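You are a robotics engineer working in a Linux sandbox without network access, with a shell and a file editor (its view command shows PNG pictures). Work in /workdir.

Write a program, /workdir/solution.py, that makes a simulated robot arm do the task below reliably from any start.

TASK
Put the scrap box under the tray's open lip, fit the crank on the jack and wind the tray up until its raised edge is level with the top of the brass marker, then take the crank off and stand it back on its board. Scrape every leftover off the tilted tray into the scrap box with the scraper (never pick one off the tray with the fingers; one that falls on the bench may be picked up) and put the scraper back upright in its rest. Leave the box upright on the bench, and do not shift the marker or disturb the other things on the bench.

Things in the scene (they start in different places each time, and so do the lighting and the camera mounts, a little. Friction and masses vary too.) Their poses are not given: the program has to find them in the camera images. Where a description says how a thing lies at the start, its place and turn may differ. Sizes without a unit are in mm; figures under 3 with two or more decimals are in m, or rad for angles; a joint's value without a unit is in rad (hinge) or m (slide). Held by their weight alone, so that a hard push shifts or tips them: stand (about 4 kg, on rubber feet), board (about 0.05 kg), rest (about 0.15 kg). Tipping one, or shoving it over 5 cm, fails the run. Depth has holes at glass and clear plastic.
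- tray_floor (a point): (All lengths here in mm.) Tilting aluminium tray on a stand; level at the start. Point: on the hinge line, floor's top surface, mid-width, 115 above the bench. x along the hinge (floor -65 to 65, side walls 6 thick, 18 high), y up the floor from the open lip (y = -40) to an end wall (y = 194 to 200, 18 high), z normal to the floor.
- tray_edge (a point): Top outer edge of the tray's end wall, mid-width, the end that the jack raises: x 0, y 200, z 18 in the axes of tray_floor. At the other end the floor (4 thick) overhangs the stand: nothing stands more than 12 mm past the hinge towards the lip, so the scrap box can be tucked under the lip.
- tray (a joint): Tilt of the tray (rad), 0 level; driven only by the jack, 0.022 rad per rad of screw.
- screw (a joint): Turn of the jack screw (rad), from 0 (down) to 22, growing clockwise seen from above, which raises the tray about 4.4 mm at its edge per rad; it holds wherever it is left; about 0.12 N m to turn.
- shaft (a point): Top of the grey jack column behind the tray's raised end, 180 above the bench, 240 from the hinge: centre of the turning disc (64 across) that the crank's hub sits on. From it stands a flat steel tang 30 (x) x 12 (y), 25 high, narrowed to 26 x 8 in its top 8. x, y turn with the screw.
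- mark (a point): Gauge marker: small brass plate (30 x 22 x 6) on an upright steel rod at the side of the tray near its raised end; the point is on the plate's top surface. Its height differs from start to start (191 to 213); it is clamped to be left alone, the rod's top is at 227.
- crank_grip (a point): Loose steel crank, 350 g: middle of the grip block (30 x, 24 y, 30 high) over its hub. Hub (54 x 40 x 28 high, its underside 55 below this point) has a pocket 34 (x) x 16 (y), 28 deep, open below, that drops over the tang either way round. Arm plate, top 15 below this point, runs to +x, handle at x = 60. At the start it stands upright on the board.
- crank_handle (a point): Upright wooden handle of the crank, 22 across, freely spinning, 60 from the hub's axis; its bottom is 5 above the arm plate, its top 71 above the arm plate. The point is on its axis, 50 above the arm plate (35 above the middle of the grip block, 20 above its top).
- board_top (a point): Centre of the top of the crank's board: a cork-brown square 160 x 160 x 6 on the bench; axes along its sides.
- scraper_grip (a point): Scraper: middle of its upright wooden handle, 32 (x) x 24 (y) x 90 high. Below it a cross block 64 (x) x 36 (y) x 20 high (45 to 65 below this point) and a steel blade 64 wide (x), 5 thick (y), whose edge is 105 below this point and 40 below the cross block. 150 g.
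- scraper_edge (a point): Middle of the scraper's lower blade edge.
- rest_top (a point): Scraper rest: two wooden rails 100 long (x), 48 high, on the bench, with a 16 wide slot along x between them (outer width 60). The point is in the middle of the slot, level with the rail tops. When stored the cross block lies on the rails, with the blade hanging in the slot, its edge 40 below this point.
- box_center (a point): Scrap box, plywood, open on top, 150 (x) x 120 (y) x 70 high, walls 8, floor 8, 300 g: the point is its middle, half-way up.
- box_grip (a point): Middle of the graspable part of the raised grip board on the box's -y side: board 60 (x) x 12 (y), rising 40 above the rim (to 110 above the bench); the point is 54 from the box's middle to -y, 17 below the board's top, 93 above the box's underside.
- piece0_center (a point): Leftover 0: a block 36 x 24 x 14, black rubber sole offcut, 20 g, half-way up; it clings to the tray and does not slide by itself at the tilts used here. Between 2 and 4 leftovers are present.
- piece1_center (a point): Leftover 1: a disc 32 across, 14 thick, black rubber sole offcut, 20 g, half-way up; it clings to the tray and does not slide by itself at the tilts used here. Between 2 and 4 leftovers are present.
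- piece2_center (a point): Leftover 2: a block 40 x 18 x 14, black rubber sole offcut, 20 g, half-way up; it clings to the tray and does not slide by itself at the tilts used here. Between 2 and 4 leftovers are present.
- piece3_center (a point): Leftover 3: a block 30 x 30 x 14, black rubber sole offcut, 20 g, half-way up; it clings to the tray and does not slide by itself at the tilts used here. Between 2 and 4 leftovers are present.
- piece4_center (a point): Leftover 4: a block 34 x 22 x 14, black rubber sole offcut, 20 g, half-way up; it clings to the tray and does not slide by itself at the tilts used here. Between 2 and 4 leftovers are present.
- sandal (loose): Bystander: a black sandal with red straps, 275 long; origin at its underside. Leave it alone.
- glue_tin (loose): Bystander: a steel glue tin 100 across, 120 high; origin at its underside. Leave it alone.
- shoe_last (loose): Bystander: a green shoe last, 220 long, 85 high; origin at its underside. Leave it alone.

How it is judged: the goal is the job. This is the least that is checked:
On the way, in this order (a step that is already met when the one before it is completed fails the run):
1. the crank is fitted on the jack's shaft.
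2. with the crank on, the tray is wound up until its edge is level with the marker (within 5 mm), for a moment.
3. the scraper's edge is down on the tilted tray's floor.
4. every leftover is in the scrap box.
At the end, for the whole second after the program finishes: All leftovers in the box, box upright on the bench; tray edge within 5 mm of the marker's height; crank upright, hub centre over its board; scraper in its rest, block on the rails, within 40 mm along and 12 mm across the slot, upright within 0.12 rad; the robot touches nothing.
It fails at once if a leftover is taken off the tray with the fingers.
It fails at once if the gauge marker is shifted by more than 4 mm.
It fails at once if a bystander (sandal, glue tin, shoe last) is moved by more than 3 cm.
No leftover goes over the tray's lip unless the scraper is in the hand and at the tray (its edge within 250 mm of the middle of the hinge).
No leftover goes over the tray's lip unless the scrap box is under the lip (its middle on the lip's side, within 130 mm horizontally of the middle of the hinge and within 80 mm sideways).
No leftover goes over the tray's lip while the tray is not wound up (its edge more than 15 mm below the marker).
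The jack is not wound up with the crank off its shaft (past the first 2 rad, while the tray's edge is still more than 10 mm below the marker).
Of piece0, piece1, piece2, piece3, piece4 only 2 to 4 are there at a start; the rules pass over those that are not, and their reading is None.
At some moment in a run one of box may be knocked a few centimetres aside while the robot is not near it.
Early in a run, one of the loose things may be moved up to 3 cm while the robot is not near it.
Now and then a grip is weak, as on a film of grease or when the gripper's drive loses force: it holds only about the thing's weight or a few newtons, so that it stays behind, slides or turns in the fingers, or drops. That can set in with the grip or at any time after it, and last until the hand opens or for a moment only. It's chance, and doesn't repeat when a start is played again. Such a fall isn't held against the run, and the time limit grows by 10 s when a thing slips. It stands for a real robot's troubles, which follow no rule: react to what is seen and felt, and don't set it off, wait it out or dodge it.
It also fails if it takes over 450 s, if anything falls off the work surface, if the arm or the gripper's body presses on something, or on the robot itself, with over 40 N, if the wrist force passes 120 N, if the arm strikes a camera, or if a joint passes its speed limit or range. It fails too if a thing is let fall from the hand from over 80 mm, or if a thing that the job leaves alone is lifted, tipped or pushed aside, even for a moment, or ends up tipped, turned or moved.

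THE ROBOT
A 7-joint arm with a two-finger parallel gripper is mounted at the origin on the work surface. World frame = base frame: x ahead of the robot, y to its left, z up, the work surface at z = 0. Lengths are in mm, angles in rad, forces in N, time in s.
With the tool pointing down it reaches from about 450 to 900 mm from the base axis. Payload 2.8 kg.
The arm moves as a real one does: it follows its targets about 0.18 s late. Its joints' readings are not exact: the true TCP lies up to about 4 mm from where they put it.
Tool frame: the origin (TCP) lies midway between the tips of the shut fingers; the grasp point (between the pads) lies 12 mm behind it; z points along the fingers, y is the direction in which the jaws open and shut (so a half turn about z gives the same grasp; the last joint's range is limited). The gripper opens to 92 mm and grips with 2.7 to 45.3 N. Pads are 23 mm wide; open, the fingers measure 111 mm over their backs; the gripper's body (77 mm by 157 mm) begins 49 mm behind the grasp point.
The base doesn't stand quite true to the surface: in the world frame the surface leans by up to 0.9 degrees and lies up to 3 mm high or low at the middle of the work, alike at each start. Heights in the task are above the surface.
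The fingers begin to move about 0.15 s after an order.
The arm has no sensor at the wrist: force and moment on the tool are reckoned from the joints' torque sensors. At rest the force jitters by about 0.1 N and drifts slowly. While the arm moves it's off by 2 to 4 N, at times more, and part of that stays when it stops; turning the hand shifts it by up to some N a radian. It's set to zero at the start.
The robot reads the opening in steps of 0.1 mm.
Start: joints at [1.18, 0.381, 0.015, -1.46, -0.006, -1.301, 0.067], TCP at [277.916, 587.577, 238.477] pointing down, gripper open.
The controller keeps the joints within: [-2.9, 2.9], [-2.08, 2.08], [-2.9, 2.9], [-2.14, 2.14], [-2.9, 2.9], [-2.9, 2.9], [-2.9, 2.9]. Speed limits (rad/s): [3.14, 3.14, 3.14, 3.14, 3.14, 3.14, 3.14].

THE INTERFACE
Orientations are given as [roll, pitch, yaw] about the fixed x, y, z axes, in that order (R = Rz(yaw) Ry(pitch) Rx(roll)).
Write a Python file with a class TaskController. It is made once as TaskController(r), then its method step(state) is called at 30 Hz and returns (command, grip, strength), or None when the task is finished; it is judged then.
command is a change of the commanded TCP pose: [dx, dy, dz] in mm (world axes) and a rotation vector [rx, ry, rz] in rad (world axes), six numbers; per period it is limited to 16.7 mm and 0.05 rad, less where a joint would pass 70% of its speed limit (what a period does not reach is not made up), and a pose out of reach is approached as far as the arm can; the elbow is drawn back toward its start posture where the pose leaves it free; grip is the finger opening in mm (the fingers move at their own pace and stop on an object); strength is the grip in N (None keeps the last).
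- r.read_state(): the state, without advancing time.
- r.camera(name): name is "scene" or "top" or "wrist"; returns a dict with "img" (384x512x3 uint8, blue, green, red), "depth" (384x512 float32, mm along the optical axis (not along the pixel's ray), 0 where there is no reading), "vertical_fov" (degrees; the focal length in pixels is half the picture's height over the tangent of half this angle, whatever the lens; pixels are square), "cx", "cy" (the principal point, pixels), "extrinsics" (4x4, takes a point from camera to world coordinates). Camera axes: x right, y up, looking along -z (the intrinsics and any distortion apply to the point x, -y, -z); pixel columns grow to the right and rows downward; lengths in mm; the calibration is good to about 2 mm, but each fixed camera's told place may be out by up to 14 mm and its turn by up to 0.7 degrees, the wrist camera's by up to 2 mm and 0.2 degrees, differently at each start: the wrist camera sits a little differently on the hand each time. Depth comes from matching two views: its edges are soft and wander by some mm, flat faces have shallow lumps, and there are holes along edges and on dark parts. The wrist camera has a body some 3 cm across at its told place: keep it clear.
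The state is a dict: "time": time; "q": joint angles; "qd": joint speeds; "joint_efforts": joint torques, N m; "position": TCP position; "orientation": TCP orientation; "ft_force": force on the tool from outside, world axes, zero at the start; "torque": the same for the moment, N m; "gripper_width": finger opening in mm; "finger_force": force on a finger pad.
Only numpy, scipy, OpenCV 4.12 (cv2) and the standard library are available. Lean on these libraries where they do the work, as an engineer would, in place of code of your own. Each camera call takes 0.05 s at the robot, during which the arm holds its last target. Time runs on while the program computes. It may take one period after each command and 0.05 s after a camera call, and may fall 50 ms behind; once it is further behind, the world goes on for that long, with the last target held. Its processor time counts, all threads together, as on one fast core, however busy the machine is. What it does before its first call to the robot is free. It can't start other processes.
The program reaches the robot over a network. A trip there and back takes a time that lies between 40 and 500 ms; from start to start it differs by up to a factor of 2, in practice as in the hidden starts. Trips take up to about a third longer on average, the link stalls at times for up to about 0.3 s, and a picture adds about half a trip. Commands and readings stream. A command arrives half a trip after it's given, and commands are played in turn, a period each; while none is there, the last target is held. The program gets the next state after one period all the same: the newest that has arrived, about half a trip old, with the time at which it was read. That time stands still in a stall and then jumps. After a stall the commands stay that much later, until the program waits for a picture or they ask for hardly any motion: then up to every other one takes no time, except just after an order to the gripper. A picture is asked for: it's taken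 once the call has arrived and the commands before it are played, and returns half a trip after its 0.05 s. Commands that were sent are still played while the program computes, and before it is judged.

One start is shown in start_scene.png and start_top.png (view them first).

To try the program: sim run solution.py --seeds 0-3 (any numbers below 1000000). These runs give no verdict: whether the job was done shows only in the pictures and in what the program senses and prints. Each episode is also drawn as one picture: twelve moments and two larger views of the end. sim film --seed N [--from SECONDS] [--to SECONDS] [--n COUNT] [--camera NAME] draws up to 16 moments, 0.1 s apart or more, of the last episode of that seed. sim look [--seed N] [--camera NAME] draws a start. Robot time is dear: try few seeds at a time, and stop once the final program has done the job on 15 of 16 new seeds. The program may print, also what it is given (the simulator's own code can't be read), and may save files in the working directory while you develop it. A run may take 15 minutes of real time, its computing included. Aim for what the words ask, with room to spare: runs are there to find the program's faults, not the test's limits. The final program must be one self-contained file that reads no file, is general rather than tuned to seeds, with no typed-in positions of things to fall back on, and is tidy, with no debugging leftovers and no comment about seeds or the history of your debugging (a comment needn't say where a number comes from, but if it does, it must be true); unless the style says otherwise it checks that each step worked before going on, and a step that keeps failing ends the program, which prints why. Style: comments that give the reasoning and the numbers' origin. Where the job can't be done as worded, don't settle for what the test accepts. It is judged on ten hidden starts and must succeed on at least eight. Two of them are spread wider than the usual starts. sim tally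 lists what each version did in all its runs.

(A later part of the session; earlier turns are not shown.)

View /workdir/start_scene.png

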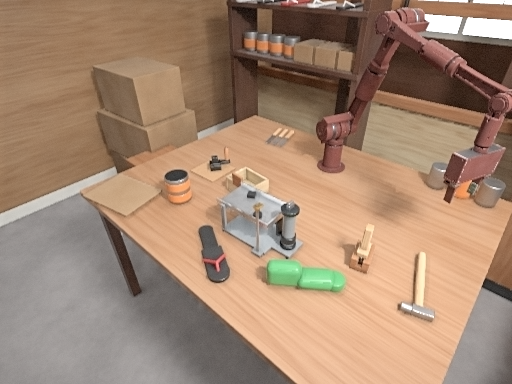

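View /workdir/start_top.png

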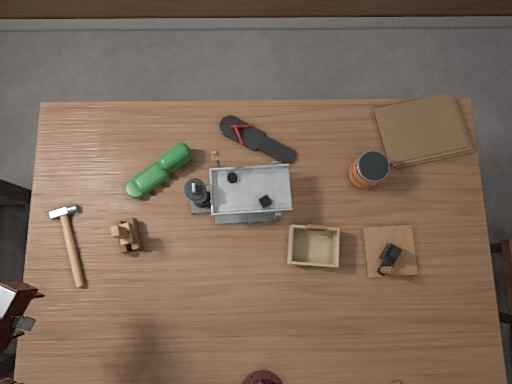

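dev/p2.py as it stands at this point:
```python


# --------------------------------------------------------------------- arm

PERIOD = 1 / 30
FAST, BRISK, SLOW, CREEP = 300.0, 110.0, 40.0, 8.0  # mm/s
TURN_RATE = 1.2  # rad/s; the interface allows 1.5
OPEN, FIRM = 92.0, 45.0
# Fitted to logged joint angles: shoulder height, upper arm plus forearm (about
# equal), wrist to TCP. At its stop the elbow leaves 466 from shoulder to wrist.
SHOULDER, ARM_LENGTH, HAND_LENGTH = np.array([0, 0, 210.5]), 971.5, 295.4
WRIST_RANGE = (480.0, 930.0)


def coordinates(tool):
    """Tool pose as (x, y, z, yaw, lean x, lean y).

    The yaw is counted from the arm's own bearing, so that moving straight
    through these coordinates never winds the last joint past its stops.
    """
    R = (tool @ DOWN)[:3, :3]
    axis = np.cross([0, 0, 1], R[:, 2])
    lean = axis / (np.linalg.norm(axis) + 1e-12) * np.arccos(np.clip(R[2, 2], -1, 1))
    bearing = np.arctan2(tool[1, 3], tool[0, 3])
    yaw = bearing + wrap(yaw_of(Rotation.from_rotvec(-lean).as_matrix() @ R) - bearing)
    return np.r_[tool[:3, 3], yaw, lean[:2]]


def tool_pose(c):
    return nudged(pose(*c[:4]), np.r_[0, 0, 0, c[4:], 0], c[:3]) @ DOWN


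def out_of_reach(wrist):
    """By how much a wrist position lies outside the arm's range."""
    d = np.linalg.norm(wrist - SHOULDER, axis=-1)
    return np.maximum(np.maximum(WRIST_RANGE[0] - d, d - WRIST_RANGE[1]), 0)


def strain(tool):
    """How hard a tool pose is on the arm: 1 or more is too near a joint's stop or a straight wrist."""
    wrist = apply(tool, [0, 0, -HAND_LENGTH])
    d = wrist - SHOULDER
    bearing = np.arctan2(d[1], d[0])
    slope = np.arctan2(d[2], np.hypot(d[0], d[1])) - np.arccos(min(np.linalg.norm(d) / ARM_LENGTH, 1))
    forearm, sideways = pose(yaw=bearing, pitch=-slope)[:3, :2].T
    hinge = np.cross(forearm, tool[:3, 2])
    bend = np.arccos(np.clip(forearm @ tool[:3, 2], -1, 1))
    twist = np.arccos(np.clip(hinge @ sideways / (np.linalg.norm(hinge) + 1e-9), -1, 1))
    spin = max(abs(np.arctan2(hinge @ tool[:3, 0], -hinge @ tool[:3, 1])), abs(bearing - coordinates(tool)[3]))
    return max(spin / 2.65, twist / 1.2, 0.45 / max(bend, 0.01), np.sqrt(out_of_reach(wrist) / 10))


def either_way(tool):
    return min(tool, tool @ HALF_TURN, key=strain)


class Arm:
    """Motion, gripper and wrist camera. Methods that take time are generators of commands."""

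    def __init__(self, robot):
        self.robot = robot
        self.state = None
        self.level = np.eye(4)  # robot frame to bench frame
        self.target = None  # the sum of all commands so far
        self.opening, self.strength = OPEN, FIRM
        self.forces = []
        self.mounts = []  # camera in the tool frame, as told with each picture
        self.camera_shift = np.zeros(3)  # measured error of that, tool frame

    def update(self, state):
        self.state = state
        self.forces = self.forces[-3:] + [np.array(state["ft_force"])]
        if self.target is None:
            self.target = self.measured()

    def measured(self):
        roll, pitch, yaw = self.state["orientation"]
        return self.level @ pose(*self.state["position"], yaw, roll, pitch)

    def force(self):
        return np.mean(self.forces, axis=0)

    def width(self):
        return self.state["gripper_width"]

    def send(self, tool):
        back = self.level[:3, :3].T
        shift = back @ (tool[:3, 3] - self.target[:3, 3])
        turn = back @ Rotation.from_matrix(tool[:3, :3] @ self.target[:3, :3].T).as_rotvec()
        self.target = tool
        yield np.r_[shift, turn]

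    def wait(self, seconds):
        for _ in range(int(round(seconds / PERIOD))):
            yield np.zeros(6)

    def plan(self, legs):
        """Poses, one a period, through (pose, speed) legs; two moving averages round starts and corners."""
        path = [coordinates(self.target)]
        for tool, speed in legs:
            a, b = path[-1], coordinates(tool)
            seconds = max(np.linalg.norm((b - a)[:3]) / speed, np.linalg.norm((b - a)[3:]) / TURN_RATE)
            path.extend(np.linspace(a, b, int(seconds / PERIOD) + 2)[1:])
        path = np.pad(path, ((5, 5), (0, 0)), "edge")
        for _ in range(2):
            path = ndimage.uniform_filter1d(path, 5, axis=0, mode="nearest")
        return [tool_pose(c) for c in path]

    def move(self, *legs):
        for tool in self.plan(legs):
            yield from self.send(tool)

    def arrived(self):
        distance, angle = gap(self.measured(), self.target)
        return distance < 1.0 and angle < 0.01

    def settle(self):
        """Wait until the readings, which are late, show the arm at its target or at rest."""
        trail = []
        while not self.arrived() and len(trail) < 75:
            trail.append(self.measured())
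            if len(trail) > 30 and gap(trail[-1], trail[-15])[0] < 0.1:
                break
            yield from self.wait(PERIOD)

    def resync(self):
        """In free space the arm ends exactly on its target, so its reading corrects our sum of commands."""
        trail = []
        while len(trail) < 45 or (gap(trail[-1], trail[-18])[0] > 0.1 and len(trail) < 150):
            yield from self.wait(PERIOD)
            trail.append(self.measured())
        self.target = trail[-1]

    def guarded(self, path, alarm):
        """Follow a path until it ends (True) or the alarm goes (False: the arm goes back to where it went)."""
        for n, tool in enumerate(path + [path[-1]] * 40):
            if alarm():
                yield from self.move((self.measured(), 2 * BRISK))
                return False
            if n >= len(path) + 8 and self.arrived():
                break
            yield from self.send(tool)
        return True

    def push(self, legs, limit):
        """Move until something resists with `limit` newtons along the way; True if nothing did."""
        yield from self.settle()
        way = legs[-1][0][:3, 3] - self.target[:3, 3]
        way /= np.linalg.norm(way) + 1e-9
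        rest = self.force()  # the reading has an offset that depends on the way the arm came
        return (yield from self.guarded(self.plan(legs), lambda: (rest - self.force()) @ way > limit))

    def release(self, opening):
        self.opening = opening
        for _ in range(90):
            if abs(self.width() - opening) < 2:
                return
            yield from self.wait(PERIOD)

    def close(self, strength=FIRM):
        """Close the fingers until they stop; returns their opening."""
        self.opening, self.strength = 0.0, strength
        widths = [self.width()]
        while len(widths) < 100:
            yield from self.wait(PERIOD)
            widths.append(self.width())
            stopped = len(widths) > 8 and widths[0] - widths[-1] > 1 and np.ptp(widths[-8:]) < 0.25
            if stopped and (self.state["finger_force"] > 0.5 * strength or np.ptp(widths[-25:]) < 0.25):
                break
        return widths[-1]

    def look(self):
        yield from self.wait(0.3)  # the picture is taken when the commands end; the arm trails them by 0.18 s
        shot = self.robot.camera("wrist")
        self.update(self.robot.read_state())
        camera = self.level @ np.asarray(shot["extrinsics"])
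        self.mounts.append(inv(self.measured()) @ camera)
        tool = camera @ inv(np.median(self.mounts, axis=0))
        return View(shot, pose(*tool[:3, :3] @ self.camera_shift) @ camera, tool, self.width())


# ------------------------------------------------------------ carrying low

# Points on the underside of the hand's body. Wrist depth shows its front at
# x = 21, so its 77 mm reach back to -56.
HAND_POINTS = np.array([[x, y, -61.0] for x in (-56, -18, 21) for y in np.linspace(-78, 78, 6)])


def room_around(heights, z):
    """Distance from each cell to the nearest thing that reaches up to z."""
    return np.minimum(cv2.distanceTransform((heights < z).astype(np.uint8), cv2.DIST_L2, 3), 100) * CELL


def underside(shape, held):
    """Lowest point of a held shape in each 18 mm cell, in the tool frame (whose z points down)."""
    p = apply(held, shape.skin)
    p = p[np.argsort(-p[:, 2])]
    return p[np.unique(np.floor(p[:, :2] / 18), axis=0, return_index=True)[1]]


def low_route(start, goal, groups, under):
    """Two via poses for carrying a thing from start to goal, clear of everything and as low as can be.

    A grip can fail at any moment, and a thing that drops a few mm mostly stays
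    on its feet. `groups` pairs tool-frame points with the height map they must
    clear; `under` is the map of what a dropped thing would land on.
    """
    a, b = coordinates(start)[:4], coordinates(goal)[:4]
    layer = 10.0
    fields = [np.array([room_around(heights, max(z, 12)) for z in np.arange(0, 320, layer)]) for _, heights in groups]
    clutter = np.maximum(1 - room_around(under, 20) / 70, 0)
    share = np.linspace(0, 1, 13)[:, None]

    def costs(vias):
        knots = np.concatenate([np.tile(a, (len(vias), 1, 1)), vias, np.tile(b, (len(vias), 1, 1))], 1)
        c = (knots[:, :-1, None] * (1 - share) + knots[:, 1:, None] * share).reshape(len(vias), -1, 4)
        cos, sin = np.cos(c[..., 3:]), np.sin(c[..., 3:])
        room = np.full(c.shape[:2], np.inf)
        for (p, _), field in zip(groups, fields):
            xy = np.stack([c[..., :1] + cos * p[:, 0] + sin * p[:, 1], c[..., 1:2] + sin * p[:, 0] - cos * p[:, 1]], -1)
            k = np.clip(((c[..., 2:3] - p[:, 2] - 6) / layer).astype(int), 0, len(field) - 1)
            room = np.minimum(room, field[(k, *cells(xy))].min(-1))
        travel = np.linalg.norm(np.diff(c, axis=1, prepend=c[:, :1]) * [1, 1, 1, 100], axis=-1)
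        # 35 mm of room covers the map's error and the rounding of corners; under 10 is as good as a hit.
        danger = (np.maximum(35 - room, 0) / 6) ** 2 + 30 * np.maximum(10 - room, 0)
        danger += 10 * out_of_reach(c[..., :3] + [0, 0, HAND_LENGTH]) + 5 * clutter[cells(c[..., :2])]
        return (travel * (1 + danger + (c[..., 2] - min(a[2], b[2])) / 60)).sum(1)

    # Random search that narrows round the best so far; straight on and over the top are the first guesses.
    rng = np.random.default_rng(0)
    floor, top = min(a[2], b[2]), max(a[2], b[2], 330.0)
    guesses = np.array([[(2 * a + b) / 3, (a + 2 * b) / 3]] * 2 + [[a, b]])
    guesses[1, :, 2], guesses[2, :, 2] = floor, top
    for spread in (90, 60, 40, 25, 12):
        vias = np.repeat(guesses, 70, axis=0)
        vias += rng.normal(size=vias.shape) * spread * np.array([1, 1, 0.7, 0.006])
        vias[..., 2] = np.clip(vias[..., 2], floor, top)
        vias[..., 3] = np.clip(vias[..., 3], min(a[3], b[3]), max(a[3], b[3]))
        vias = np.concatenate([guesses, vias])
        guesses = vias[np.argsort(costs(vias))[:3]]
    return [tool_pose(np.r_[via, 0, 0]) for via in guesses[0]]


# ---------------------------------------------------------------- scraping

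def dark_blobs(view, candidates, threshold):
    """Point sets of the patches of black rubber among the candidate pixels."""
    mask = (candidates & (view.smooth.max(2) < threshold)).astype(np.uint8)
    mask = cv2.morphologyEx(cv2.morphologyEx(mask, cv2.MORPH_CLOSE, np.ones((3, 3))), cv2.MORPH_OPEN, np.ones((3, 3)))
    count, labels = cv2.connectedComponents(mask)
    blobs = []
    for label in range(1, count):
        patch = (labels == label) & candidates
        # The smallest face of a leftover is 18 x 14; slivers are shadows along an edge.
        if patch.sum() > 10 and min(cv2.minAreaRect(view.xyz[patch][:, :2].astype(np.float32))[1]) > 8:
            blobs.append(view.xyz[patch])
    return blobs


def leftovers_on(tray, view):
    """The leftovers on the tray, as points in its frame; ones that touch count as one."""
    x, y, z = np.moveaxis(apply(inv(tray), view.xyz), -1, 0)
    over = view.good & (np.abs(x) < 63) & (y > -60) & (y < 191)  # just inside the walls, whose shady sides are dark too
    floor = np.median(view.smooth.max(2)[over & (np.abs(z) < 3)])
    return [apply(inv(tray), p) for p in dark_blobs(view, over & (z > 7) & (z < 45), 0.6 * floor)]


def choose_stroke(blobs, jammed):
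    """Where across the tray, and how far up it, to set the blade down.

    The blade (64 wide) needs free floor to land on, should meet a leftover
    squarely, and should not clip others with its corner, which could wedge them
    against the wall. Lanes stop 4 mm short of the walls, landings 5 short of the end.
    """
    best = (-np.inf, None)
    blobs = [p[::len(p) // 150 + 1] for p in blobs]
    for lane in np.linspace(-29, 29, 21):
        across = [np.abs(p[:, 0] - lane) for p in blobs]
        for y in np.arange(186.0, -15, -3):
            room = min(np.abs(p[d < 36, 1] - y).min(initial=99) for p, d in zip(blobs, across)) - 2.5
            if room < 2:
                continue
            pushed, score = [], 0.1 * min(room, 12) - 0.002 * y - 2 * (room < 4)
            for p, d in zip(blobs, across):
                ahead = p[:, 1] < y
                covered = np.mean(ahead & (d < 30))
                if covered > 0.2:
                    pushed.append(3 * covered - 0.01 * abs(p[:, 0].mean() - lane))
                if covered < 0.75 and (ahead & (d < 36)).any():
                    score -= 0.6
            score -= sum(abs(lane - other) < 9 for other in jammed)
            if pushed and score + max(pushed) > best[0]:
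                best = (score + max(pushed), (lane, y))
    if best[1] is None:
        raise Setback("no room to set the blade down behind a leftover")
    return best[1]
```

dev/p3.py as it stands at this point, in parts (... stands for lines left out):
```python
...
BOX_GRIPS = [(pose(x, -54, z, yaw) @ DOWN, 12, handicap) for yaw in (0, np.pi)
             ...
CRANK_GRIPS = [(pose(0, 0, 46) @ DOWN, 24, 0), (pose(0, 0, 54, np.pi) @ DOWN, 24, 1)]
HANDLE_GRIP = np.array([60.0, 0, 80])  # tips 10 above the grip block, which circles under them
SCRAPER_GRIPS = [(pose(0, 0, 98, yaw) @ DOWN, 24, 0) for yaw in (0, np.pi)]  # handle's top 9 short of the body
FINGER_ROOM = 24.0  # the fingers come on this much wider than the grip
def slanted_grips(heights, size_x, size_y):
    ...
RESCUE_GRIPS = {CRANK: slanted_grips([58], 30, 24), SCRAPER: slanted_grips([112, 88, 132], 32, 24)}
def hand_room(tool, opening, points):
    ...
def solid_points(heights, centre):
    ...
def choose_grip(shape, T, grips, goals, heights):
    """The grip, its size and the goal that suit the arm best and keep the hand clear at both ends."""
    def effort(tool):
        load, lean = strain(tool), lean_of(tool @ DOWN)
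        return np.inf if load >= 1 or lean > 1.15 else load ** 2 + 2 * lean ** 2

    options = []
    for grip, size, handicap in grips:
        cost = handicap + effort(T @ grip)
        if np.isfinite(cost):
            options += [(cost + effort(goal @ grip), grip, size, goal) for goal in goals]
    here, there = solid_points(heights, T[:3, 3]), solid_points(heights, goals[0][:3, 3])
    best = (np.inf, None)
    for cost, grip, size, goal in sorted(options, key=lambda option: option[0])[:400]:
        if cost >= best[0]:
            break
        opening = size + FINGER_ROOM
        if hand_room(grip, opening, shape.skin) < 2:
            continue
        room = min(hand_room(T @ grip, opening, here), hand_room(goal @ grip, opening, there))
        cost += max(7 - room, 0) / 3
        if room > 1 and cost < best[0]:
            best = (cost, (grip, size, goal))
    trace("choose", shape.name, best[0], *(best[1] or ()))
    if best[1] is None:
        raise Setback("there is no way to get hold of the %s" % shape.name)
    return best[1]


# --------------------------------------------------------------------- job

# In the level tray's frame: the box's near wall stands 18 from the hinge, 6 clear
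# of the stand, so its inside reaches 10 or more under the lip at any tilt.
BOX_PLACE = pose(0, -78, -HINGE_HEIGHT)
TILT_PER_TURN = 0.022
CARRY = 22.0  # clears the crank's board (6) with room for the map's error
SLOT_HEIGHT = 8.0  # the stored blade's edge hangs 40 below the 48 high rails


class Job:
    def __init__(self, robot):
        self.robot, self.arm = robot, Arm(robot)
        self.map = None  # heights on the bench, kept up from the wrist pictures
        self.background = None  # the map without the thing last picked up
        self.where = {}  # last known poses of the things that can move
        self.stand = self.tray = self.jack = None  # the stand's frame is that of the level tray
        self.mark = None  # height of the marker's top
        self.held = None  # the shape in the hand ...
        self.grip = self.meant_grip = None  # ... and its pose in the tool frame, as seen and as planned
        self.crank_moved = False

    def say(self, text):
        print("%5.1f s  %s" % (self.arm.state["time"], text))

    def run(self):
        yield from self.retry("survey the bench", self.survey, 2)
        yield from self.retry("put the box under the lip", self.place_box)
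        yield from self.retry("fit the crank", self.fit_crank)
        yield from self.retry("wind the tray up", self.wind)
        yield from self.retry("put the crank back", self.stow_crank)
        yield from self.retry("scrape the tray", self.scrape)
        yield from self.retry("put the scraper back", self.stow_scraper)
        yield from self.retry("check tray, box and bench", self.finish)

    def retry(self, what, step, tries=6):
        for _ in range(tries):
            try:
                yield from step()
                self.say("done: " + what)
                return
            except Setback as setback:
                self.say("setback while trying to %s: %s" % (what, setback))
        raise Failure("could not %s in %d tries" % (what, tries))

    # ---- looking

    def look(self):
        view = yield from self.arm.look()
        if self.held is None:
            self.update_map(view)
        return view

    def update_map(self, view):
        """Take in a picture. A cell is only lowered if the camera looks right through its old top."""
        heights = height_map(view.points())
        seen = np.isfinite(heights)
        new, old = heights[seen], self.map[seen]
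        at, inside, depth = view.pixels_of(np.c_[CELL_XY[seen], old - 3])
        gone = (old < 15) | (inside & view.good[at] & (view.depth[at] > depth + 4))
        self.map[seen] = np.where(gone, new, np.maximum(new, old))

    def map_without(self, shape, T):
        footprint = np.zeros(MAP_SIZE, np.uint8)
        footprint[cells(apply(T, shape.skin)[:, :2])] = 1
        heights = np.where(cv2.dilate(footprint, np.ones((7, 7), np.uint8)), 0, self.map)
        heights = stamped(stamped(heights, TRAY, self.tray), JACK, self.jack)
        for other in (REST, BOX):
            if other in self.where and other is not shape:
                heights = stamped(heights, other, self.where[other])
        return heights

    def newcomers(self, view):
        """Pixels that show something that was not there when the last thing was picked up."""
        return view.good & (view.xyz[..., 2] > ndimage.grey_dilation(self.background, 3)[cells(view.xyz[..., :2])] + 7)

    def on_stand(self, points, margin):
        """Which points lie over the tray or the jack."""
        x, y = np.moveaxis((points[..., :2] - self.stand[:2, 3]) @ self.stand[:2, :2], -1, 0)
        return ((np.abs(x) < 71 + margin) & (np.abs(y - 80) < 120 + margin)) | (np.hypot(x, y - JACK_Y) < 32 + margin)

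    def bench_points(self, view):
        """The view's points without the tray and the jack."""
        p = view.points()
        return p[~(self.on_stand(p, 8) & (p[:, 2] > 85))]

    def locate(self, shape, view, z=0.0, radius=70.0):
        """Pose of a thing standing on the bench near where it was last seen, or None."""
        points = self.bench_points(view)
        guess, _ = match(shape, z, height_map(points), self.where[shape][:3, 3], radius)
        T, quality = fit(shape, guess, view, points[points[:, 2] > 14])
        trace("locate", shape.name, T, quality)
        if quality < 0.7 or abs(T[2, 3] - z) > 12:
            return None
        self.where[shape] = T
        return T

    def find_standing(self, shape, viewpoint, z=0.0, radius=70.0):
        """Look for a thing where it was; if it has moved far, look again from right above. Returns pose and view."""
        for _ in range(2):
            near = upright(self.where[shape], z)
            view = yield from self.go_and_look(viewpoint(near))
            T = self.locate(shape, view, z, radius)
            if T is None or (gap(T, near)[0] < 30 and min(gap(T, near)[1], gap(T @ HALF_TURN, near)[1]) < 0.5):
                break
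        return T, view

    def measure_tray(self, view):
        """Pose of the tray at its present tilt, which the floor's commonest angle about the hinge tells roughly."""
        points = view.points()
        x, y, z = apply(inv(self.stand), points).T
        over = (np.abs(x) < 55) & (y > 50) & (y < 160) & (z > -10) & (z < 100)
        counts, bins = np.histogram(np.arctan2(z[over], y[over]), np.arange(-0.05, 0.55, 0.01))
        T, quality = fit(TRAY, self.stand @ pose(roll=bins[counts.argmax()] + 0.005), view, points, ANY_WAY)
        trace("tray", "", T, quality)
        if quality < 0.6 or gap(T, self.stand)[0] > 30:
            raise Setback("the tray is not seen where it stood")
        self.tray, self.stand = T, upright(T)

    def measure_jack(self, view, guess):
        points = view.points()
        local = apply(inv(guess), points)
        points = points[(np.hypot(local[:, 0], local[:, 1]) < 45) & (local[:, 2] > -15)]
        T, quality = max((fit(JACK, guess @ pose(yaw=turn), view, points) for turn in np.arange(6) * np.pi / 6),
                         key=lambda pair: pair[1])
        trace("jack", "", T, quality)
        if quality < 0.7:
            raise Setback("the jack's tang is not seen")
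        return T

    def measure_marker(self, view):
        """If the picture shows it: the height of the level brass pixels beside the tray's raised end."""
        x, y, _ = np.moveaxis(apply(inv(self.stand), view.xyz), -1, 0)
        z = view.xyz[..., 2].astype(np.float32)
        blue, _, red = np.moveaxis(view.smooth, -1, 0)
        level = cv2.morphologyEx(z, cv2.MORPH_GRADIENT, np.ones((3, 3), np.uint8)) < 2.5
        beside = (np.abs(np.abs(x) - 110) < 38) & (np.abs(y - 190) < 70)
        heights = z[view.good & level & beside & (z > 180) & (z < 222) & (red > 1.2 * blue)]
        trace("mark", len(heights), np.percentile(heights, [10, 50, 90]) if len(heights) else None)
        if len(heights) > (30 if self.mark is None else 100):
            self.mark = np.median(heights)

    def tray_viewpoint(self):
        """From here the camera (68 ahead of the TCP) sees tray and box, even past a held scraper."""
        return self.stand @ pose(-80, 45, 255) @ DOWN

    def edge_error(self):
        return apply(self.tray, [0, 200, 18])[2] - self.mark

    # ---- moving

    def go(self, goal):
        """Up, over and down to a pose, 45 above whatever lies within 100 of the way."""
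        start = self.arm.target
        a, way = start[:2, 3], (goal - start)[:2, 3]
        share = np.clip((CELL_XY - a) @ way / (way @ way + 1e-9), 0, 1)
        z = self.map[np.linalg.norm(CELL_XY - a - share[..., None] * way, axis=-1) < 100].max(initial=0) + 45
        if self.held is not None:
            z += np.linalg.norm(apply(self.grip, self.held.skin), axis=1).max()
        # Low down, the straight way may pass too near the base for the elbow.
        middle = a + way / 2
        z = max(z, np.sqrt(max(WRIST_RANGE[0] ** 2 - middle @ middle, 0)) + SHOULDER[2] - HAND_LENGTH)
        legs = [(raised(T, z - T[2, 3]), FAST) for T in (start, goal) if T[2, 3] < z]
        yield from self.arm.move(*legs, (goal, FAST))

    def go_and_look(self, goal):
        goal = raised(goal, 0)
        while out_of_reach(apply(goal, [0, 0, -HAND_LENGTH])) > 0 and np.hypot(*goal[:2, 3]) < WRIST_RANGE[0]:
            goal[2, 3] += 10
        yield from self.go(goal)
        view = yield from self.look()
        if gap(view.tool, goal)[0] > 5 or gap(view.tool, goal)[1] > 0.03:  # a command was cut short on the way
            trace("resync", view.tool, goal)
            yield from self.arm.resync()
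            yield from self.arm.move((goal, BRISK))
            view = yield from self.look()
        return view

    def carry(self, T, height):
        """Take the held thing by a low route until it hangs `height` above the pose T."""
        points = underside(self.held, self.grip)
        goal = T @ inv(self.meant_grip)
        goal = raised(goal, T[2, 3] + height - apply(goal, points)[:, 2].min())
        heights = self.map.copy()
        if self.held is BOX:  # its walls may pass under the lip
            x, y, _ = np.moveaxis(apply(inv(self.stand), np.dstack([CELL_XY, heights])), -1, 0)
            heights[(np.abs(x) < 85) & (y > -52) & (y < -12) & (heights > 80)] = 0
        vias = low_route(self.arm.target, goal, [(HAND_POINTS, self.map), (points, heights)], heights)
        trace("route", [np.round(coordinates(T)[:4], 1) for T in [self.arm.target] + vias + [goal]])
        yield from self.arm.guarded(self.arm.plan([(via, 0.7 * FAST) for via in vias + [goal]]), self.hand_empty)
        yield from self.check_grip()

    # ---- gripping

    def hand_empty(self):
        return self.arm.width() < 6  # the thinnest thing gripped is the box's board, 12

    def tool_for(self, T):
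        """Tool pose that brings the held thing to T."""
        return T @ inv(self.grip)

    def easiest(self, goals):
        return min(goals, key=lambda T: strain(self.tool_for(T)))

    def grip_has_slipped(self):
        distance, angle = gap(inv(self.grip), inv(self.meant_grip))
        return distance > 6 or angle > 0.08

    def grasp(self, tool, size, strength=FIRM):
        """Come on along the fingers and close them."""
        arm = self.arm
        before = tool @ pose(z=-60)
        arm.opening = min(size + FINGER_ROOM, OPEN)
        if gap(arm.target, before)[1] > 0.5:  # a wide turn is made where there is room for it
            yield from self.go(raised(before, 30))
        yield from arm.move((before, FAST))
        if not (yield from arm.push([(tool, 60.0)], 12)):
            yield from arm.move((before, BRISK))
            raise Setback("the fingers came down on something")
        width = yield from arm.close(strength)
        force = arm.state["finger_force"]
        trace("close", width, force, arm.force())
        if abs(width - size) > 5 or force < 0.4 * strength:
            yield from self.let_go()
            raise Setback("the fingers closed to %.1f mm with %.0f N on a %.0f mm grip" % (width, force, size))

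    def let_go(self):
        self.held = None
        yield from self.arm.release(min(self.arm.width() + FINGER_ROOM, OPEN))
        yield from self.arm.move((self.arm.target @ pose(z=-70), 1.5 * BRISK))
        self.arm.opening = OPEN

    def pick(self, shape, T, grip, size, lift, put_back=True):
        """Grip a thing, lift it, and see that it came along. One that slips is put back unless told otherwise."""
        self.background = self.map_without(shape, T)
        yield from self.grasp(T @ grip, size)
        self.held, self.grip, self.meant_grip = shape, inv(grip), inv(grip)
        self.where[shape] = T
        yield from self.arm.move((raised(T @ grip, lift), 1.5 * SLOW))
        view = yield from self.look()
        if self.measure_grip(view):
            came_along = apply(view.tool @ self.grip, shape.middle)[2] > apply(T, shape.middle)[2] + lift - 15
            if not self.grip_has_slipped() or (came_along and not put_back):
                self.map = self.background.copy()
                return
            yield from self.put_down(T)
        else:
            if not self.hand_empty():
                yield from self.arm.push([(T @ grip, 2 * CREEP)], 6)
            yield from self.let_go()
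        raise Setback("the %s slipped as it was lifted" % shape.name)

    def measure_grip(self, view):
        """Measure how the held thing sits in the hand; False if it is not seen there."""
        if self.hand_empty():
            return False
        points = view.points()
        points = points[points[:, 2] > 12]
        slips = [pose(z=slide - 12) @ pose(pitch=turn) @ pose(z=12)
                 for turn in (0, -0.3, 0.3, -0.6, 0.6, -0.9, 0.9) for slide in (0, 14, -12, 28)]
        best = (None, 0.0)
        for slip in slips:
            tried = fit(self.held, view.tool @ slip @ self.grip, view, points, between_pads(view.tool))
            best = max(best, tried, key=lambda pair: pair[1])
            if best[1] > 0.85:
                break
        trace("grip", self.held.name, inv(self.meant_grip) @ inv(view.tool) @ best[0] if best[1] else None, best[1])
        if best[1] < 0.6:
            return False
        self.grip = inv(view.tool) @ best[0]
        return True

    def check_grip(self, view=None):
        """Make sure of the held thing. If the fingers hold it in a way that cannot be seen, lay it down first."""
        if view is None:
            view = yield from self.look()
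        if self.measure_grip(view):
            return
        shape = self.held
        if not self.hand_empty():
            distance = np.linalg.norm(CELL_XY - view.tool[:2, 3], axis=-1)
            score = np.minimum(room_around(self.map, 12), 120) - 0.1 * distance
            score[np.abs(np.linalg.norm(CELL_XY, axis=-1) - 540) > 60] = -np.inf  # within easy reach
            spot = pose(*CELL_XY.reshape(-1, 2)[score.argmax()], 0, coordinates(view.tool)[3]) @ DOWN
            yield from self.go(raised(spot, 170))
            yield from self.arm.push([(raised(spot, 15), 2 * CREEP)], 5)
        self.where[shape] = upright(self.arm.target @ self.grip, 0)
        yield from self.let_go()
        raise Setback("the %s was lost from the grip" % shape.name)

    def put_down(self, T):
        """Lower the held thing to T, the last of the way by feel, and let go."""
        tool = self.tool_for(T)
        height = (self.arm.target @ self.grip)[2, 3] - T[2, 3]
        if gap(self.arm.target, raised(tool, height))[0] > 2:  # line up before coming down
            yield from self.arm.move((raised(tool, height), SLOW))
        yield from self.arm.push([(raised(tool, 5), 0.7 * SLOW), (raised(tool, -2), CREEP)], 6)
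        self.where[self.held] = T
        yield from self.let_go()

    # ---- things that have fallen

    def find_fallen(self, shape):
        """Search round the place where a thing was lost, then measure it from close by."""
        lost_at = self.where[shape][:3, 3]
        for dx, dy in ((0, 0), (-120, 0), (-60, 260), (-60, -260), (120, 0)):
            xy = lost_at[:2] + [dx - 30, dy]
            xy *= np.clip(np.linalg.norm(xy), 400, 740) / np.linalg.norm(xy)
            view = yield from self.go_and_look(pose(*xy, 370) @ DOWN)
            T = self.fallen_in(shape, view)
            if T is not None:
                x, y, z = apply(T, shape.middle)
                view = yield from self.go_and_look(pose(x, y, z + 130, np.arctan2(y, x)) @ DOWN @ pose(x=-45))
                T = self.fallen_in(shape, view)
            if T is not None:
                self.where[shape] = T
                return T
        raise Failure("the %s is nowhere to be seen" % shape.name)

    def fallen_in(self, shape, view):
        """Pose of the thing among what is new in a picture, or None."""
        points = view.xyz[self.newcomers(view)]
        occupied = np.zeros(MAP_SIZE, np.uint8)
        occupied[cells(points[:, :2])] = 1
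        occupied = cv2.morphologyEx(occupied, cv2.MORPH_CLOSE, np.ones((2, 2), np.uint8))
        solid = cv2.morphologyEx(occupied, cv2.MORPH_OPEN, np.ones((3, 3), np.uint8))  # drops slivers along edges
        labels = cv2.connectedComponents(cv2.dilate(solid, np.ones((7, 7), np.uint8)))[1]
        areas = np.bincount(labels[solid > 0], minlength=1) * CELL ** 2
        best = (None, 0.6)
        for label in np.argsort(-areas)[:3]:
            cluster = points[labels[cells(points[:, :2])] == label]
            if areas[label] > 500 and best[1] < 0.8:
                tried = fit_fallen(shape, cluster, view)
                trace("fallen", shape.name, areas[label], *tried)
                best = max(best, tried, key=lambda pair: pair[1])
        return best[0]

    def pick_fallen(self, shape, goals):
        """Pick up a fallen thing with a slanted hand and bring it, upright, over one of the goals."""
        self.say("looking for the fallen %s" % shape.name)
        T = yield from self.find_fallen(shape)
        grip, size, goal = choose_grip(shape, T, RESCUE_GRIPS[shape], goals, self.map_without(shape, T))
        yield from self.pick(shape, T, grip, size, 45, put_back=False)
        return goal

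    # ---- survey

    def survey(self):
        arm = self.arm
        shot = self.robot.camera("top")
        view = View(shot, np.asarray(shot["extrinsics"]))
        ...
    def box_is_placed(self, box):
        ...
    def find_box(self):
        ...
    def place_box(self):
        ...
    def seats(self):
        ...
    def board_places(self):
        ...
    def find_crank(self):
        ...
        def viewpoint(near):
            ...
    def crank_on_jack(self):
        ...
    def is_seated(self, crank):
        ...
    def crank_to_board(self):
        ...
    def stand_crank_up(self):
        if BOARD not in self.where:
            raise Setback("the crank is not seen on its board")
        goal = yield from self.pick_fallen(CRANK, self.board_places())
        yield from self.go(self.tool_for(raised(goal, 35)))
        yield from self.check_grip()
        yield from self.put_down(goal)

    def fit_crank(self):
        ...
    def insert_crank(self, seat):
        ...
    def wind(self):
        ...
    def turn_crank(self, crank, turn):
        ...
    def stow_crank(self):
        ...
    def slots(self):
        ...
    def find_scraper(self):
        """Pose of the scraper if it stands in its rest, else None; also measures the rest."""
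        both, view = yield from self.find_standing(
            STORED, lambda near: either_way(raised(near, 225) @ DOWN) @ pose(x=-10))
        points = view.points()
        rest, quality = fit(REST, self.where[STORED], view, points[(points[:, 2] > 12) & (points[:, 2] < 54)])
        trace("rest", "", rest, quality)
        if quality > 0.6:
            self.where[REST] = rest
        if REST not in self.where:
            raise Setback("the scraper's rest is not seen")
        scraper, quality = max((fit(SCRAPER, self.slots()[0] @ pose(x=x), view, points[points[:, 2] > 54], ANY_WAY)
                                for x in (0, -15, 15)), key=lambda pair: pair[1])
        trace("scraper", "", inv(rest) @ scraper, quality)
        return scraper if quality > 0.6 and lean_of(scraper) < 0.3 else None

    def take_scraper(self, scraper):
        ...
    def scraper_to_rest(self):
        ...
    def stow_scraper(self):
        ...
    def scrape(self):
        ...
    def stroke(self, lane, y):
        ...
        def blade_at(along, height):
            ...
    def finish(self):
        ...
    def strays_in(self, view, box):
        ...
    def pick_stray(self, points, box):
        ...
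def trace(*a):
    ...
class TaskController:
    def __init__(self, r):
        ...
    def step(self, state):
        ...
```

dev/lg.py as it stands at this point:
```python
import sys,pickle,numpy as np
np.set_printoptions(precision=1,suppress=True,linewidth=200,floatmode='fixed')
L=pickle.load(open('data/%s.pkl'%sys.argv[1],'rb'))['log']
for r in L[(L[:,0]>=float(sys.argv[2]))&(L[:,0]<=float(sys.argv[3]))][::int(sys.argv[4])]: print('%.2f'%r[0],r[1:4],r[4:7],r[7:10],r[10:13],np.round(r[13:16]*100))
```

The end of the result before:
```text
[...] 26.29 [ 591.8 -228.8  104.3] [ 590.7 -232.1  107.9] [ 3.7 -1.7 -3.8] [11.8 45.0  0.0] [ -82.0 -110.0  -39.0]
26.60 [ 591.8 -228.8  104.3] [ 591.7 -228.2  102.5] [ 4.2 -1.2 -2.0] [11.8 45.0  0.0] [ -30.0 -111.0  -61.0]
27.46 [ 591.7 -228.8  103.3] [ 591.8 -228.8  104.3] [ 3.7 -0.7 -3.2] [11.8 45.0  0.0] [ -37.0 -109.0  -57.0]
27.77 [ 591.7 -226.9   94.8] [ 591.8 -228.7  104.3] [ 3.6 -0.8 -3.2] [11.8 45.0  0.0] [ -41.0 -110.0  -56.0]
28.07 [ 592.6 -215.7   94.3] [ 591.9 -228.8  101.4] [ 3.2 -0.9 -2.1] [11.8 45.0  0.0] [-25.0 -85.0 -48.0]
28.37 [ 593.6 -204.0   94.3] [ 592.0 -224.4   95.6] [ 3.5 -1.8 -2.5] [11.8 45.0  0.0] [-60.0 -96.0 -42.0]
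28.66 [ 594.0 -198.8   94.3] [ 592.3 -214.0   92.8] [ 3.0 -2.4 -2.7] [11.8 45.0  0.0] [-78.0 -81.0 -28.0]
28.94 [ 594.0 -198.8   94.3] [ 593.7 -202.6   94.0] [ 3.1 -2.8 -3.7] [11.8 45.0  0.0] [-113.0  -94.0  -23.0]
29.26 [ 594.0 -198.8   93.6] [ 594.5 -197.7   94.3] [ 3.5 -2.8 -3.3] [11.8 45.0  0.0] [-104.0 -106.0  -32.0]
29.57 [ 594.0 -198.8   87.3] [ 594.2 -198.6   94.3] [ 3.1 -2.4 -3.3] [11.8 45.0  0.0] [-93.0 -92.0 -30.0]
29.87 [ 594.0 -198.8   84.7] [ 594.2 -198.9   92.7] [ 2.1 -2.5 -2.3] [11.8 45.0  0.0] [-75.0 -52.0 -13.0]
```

```bash
cd /workdir; python3 - <<'E'
s=open('dev/p2.py').read()
s=s.replace('TURN_RATE = 1.2','TURN_RATE = 1.1')
s=s.replace('"""Two via poses','"""Three via poses')
s=s.replace("share = np.linspace(0, 1, 13)[:, None]","share = np.linspace(0, 1, 10)[:, None]")
a=s.index("        # 35 mm of room"); b=s.index("    return [tool_pose(np.r_[via")
s=s[:a]+'''        # 28 mm of room covers the map's error and the rounding of corners; under 10 is as good as a hit.
        danger = (np.maximum(28 - room, 0) / 6) ** 2 + 30 * np.maximum(10 - room, 0)
        danger += 10 * out_of_reach(c[..., :3] + [0, 0, HAND_LENGTH]) + 4 * clutter[cells(c[..., :2])]
        return (travel * (1 + danger + (c[..., 2] - floor) / 25)).sum(1)

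    # Random search that narrows round the best so far, once from a level way and once from over the top.
    rng = np.random.default_rng(0)
    floor, top = min(a[2], b[2]), max(a[2], b[2], 330.0)
    level = np.linspace(a, b, 5)[1:4]
    level[:, 2] = floor
    over = np.linspace(a, b, 3)
    over[:, 2] = top
    found = []
    for best in (level[None], over[None]):
        for spread in (70, 60, 50, 40, 30, 25, 20, 15, 10):
            vias = best[rng.integers(len(best), size=150)]
            vias += rng.normal(size=vias.shape) * (rng.random(vias.shape) < 0.5) * spread * np.array([1, 1, 0.6, 0.008])
            vias[..., 2] = np.clip(vias[..., 2], floor, top)
            vias[..., 3] = np.clip(vias[..., 3], min(a[3], b[3]), max(a[3], b[3]))
            vias = np.concatenate([best, vias])
            best = vias[np.argsort(costs(vias))[:4]]
        found.append(best[0])
    trace("costs", costs(np.array(found)))
'''+s[b:].replace("for via in guesses[0]]","for via in found[costs(np.array(found)).argmin()]]")
open('dev/p2.py','w').write(s)

s=open('dev/p3.py').read()
s=s.replace('''    """The grip, its size and the goal that suit the arm best and keep the hand clear at both ends."""''','''    """The (grip, size, goal) that suits the arm best and keeps the hand clear at both ends, or None."""''')
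s=s.replace('''    if best[1] is None:
        raise Setback("there is no way to get hold of the %s" % shape.name)
    return best[1]
''','''    return best[1]
''')
s=s.replace('''    def grasp(self, tool''','''    def plan_grip(self, shape, T, grips, goals):
        choice = choose_grip(shape, T, grips, goals, self.map_without(shape, T))
        if choice is None:
            raise Setback("there is no way to get hold of the %s" % shape.name)
        return choice

    def grasp(self, tool''')
import re
s=re.sub(r'= choose_grip\((BOX|CRANK|SCRAPER), (\w+), (\w+), (.*), self.map_without\(\w+, \w+\)\)',r'= self.plan_grip(\1, \2, \3, \4)',s)
a=s.index("            distance = np.linalg.norm(CELL_XY - view.tool"); b=s.index("            yield from self.go(raised(spot, 170))")
s=s[:a]+"            spot = pose(*self.free_spot(self.map, view.tool), 0, coordinates(view.tool)[3]) @ DOWN\n"+s[b:]
a=s.index("    def pick_fallen"); b=s.index("    # ---- survey")
s=s[:a]+'''    def free_spot(self, heights, near):
        """A bare patch of bench, at a distance from the base where the hand can also lean."""
        score = np.minimum(room_around(heights, 12), 130) - 0.05 * np.linalg.norm(CELL_XY - near[:2, 3], axis=-1)
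        score[np.abs(np.linalg.norm(CELL_XY, axis=-1) - 520) > 70] = -np.inf
        score[np.abs(CELL_XY[..., 1]) > 520] = -np.inf  # stay well away from the bench's ends
        return CELL_XY.reshape(-1, 2)[score.argmax()]

    def pick_fallen(self, shape, goals):
        """Pick up a fallen thing so that it can be stood on one of the goals; returns that goal.

        The hand leans one way to take it and the other way to stand it up. If the
        arm cannot do that where it lies, it is first laid down in a better place.
        """
        self.say("looking for the fallen %s" % shape.name)
        grips = RESCUE_GRIPS[shape]
        for _ in range(3):
            T = yield from self.find_fallen(shape)
            heights = self.map_without(shape, T)
            choice = choose_grip(shape, T, grips, goals, heights)
            if choice is not None:
                yield from self.pick(shape, T, *choice[:2], 45, put_back=False)
                return choice[2]
            lying = pose(*-apply(T, shape.middle)[:2], -apply(T, shape.skin)[:, 2].min()) @ T
            spot = self.free_spot(heights, T)
            places = [pose(*spot, 0, k * np.pi / 4) @ lying for k in range(8)]
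            good = [place for place in places if choose_grip(shape, place, grips, goals, heights) is not None]
            grip, size, place = self.plan_grip(shape, T, grips, good or places)
            yield from self.pick(shape, T, grip, size, 45, put_back=False)
            yield from self.bring_down(place)
        raise Setback("the %s does not come to lie so that it can be stood up" % shape.name)

    def bring_down(self, T):
        """Take the held thing over the top of everything to T, and put it down."""
        yield from self.go(self.tool_for(raised(T, 35)))
        yield from self.check_grip()
        yield from self.put_down(T)

'''+s[b:]
s=s.replace('''        goal = yield from self.pick_fallen(CRANK, self.board_places())
        yield from self.go(self.tool_for(raised(goal, 35)))
        yield from self.check_grip()
        yield from self.put_down(goal)
''','''        yield from self.bring_down((yield from self.pick_fallen(CRANK, self.board_places())))
''')
s=s.replace('''        if quality > 0.6:
            self.where[REST] = rest''','''        if both is not None or quality > 0.6:  # the scraper hides much of its rest, which lowers the quality
            self.where[REST] = rest''')
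open('dev/p3.py','w').write(s)
E
grep -n "plan_grip\|choose_grip" dev/p3.py
cat > dev/t4.py <<'E'
import sys,pickle,time
exec(open('dev/p1.py').read()+open('dev/p2.py').read()+open('dev/p3.py').read())
np.set_printoptions(precision=2,suppress=True,linewidth=200)
out=[]
def trace(*a):
    global R
    if a[0]=='route': R=a[1]
    if a[0] in('route','costs'): print(*a)
for n,box in (('b5d20c7a',pose(391.7,107.6,2.1,1.521)),('42b400fa',pose(434.3,14.2,.8,1.515)),('4e8b45d0',pose(425.6,75.7,0,1.662)),('7a3f38ce',pose(404.5,-24.8,.8,1.598))):
    d=pickle.load(open('data/%s.pkl'%n,'rb')); V=[View(*v) for v in d['views'][:5]]
    j=Job(None); j.arm.state=dict(time=0,gripper_width=24); j.stand=j.tray=d['stand']; j.jack=d['jack']
    k=V[0].bench_plane(40); P=V[0].points(); P[:,2]-=P[:,:2]@k[:2]+k[2]; j.map=np.nan_to_num(height_map(P[(P[:,2]>15)&(P[:,2]<228)]))
    for i in (2,3,4): j.update_map(V[i])
    goal=j.stand@BOX_PLACE; g=BOX_GRIPS[0][0]
    j.held=BOX; j.grip=j.meant_grip=inv(g); j.map=j.map_without(BOX,box); j.arm.target=raised(box@g,CARRY)
    t=time.time(); next(j.carry(goal@pose(y=-30),CARRY)); print(time.time()-t)
    im=cv2.resize(cv2.applyColorMap(np.clip(np.sqrt(np.maximum(j.map,0)/230)*255,0,255).astype(np.uint8),cv2.COLORMAP_TURBO),None,fx=3,fy=3,interpolation=0)
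    for a,b in zip(R[:-1],R[1:]):
        for c in np.linspace(a,b,3):
            T=pose(*c)@DOWN@inv(g); q=(apply(T,[[75,60,0],[-75,60,0],[-75,-60,0],[75,-60,0]])[:,:2]-MAP_CORNER)/CELL*3
            cv2.polylines(im,[q[:,::-1].astype(np.int32)],True,(255,255,255))
    out.append(im[::-1,::-1][100:,100:-100])
cv2.imwrite('m.png',np.vstack([np.hstack(out[:2]),np.hstack(out[2:])]))
E
OMP_NUM_THREADS=1 OPENBLAS_NUM_THREADS=1 python3 dev/t4.py
```

View /workdir/m.png

```text
44:def choose_grip(shape, T, grips, goals, heights):
279:    def plan_grip(self, shape, T, grips, goals):
280:        choice = choose_grip(shape, T, grips, goals, self.map_without(shape, T))
429:            choice = choose_grip(shape, T, grips, goals, heights)
436:            good = [place for place in places if choose_grip(shape, place, grips, goals, heights) is not None]
437:            grip, size, place = self.plan_grip(shape, T, grips, good or places)
523:        grip, size, _ = self.plan_grip(BOX, box, BOX_GRIPS, [goal])
598:        grip, size, seat = self.plan_grip(CRANK, crank, CRANK_GRIPS, self.seats())
672:            grip, size, _ = self.plan_grip(CRANK, crank, CRANK_GRIPS, self.board_places())
704:        grip, size, _ = self.plan_grip(SCRAPER, scraper, SCRAPER_GRIPS, self.slots())
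costs [1961.32 5181.72]
route [array([445.6, 104.9, 106.1,   1.5]), array([488.9,  87.4, 122.9,   1.4]), array([ 414.4, -211.8,  101.2,    1. ]), array([ 566.4, -308.8,  102. ,    0. ]), array([ 570.9, -263.3,  101.2,   -0.1])]
0.5354495048522949
costs [4048.01 6486.16]
route [array([488.2,  11.2, 104.8,   1.5]), array([474.2, -49.1, 177.7,   1.3]), array([ 380.7, -252.4,  127. ,   -0.1]), array([ 582.9, -293.1,  139.2,   -0.1]), array([ 578.9, -293. ,  104.4,   -0.1])]
0.46917152404785156
costs [3553.68 6100.32]
route [array([479.4,  80.6, 104. ,   1.7]), array([462.3,  85.9, 146.4,   1.3]), array([ 419. , -231.9,  103.4,    0.7]), array([ 590.7, -262.8,  111. ,   -0. ]), array([ 593.5, -227.9,  103.4,   -0.1])]
0.491931676864624
costs [3008.33 3896.7 ]
route [array([458.5, -23.3, 104.8,   1.6]), array([444.3, -87.1, 165.9,   1.2]), array([ 459.2, -170.8,  104.5,    1.5]), array([ 525.9, -245.5,  133. ,    0.9]), array([ 601.7, -246.7,  104.5,    0. ])]
0.501723051071167
```

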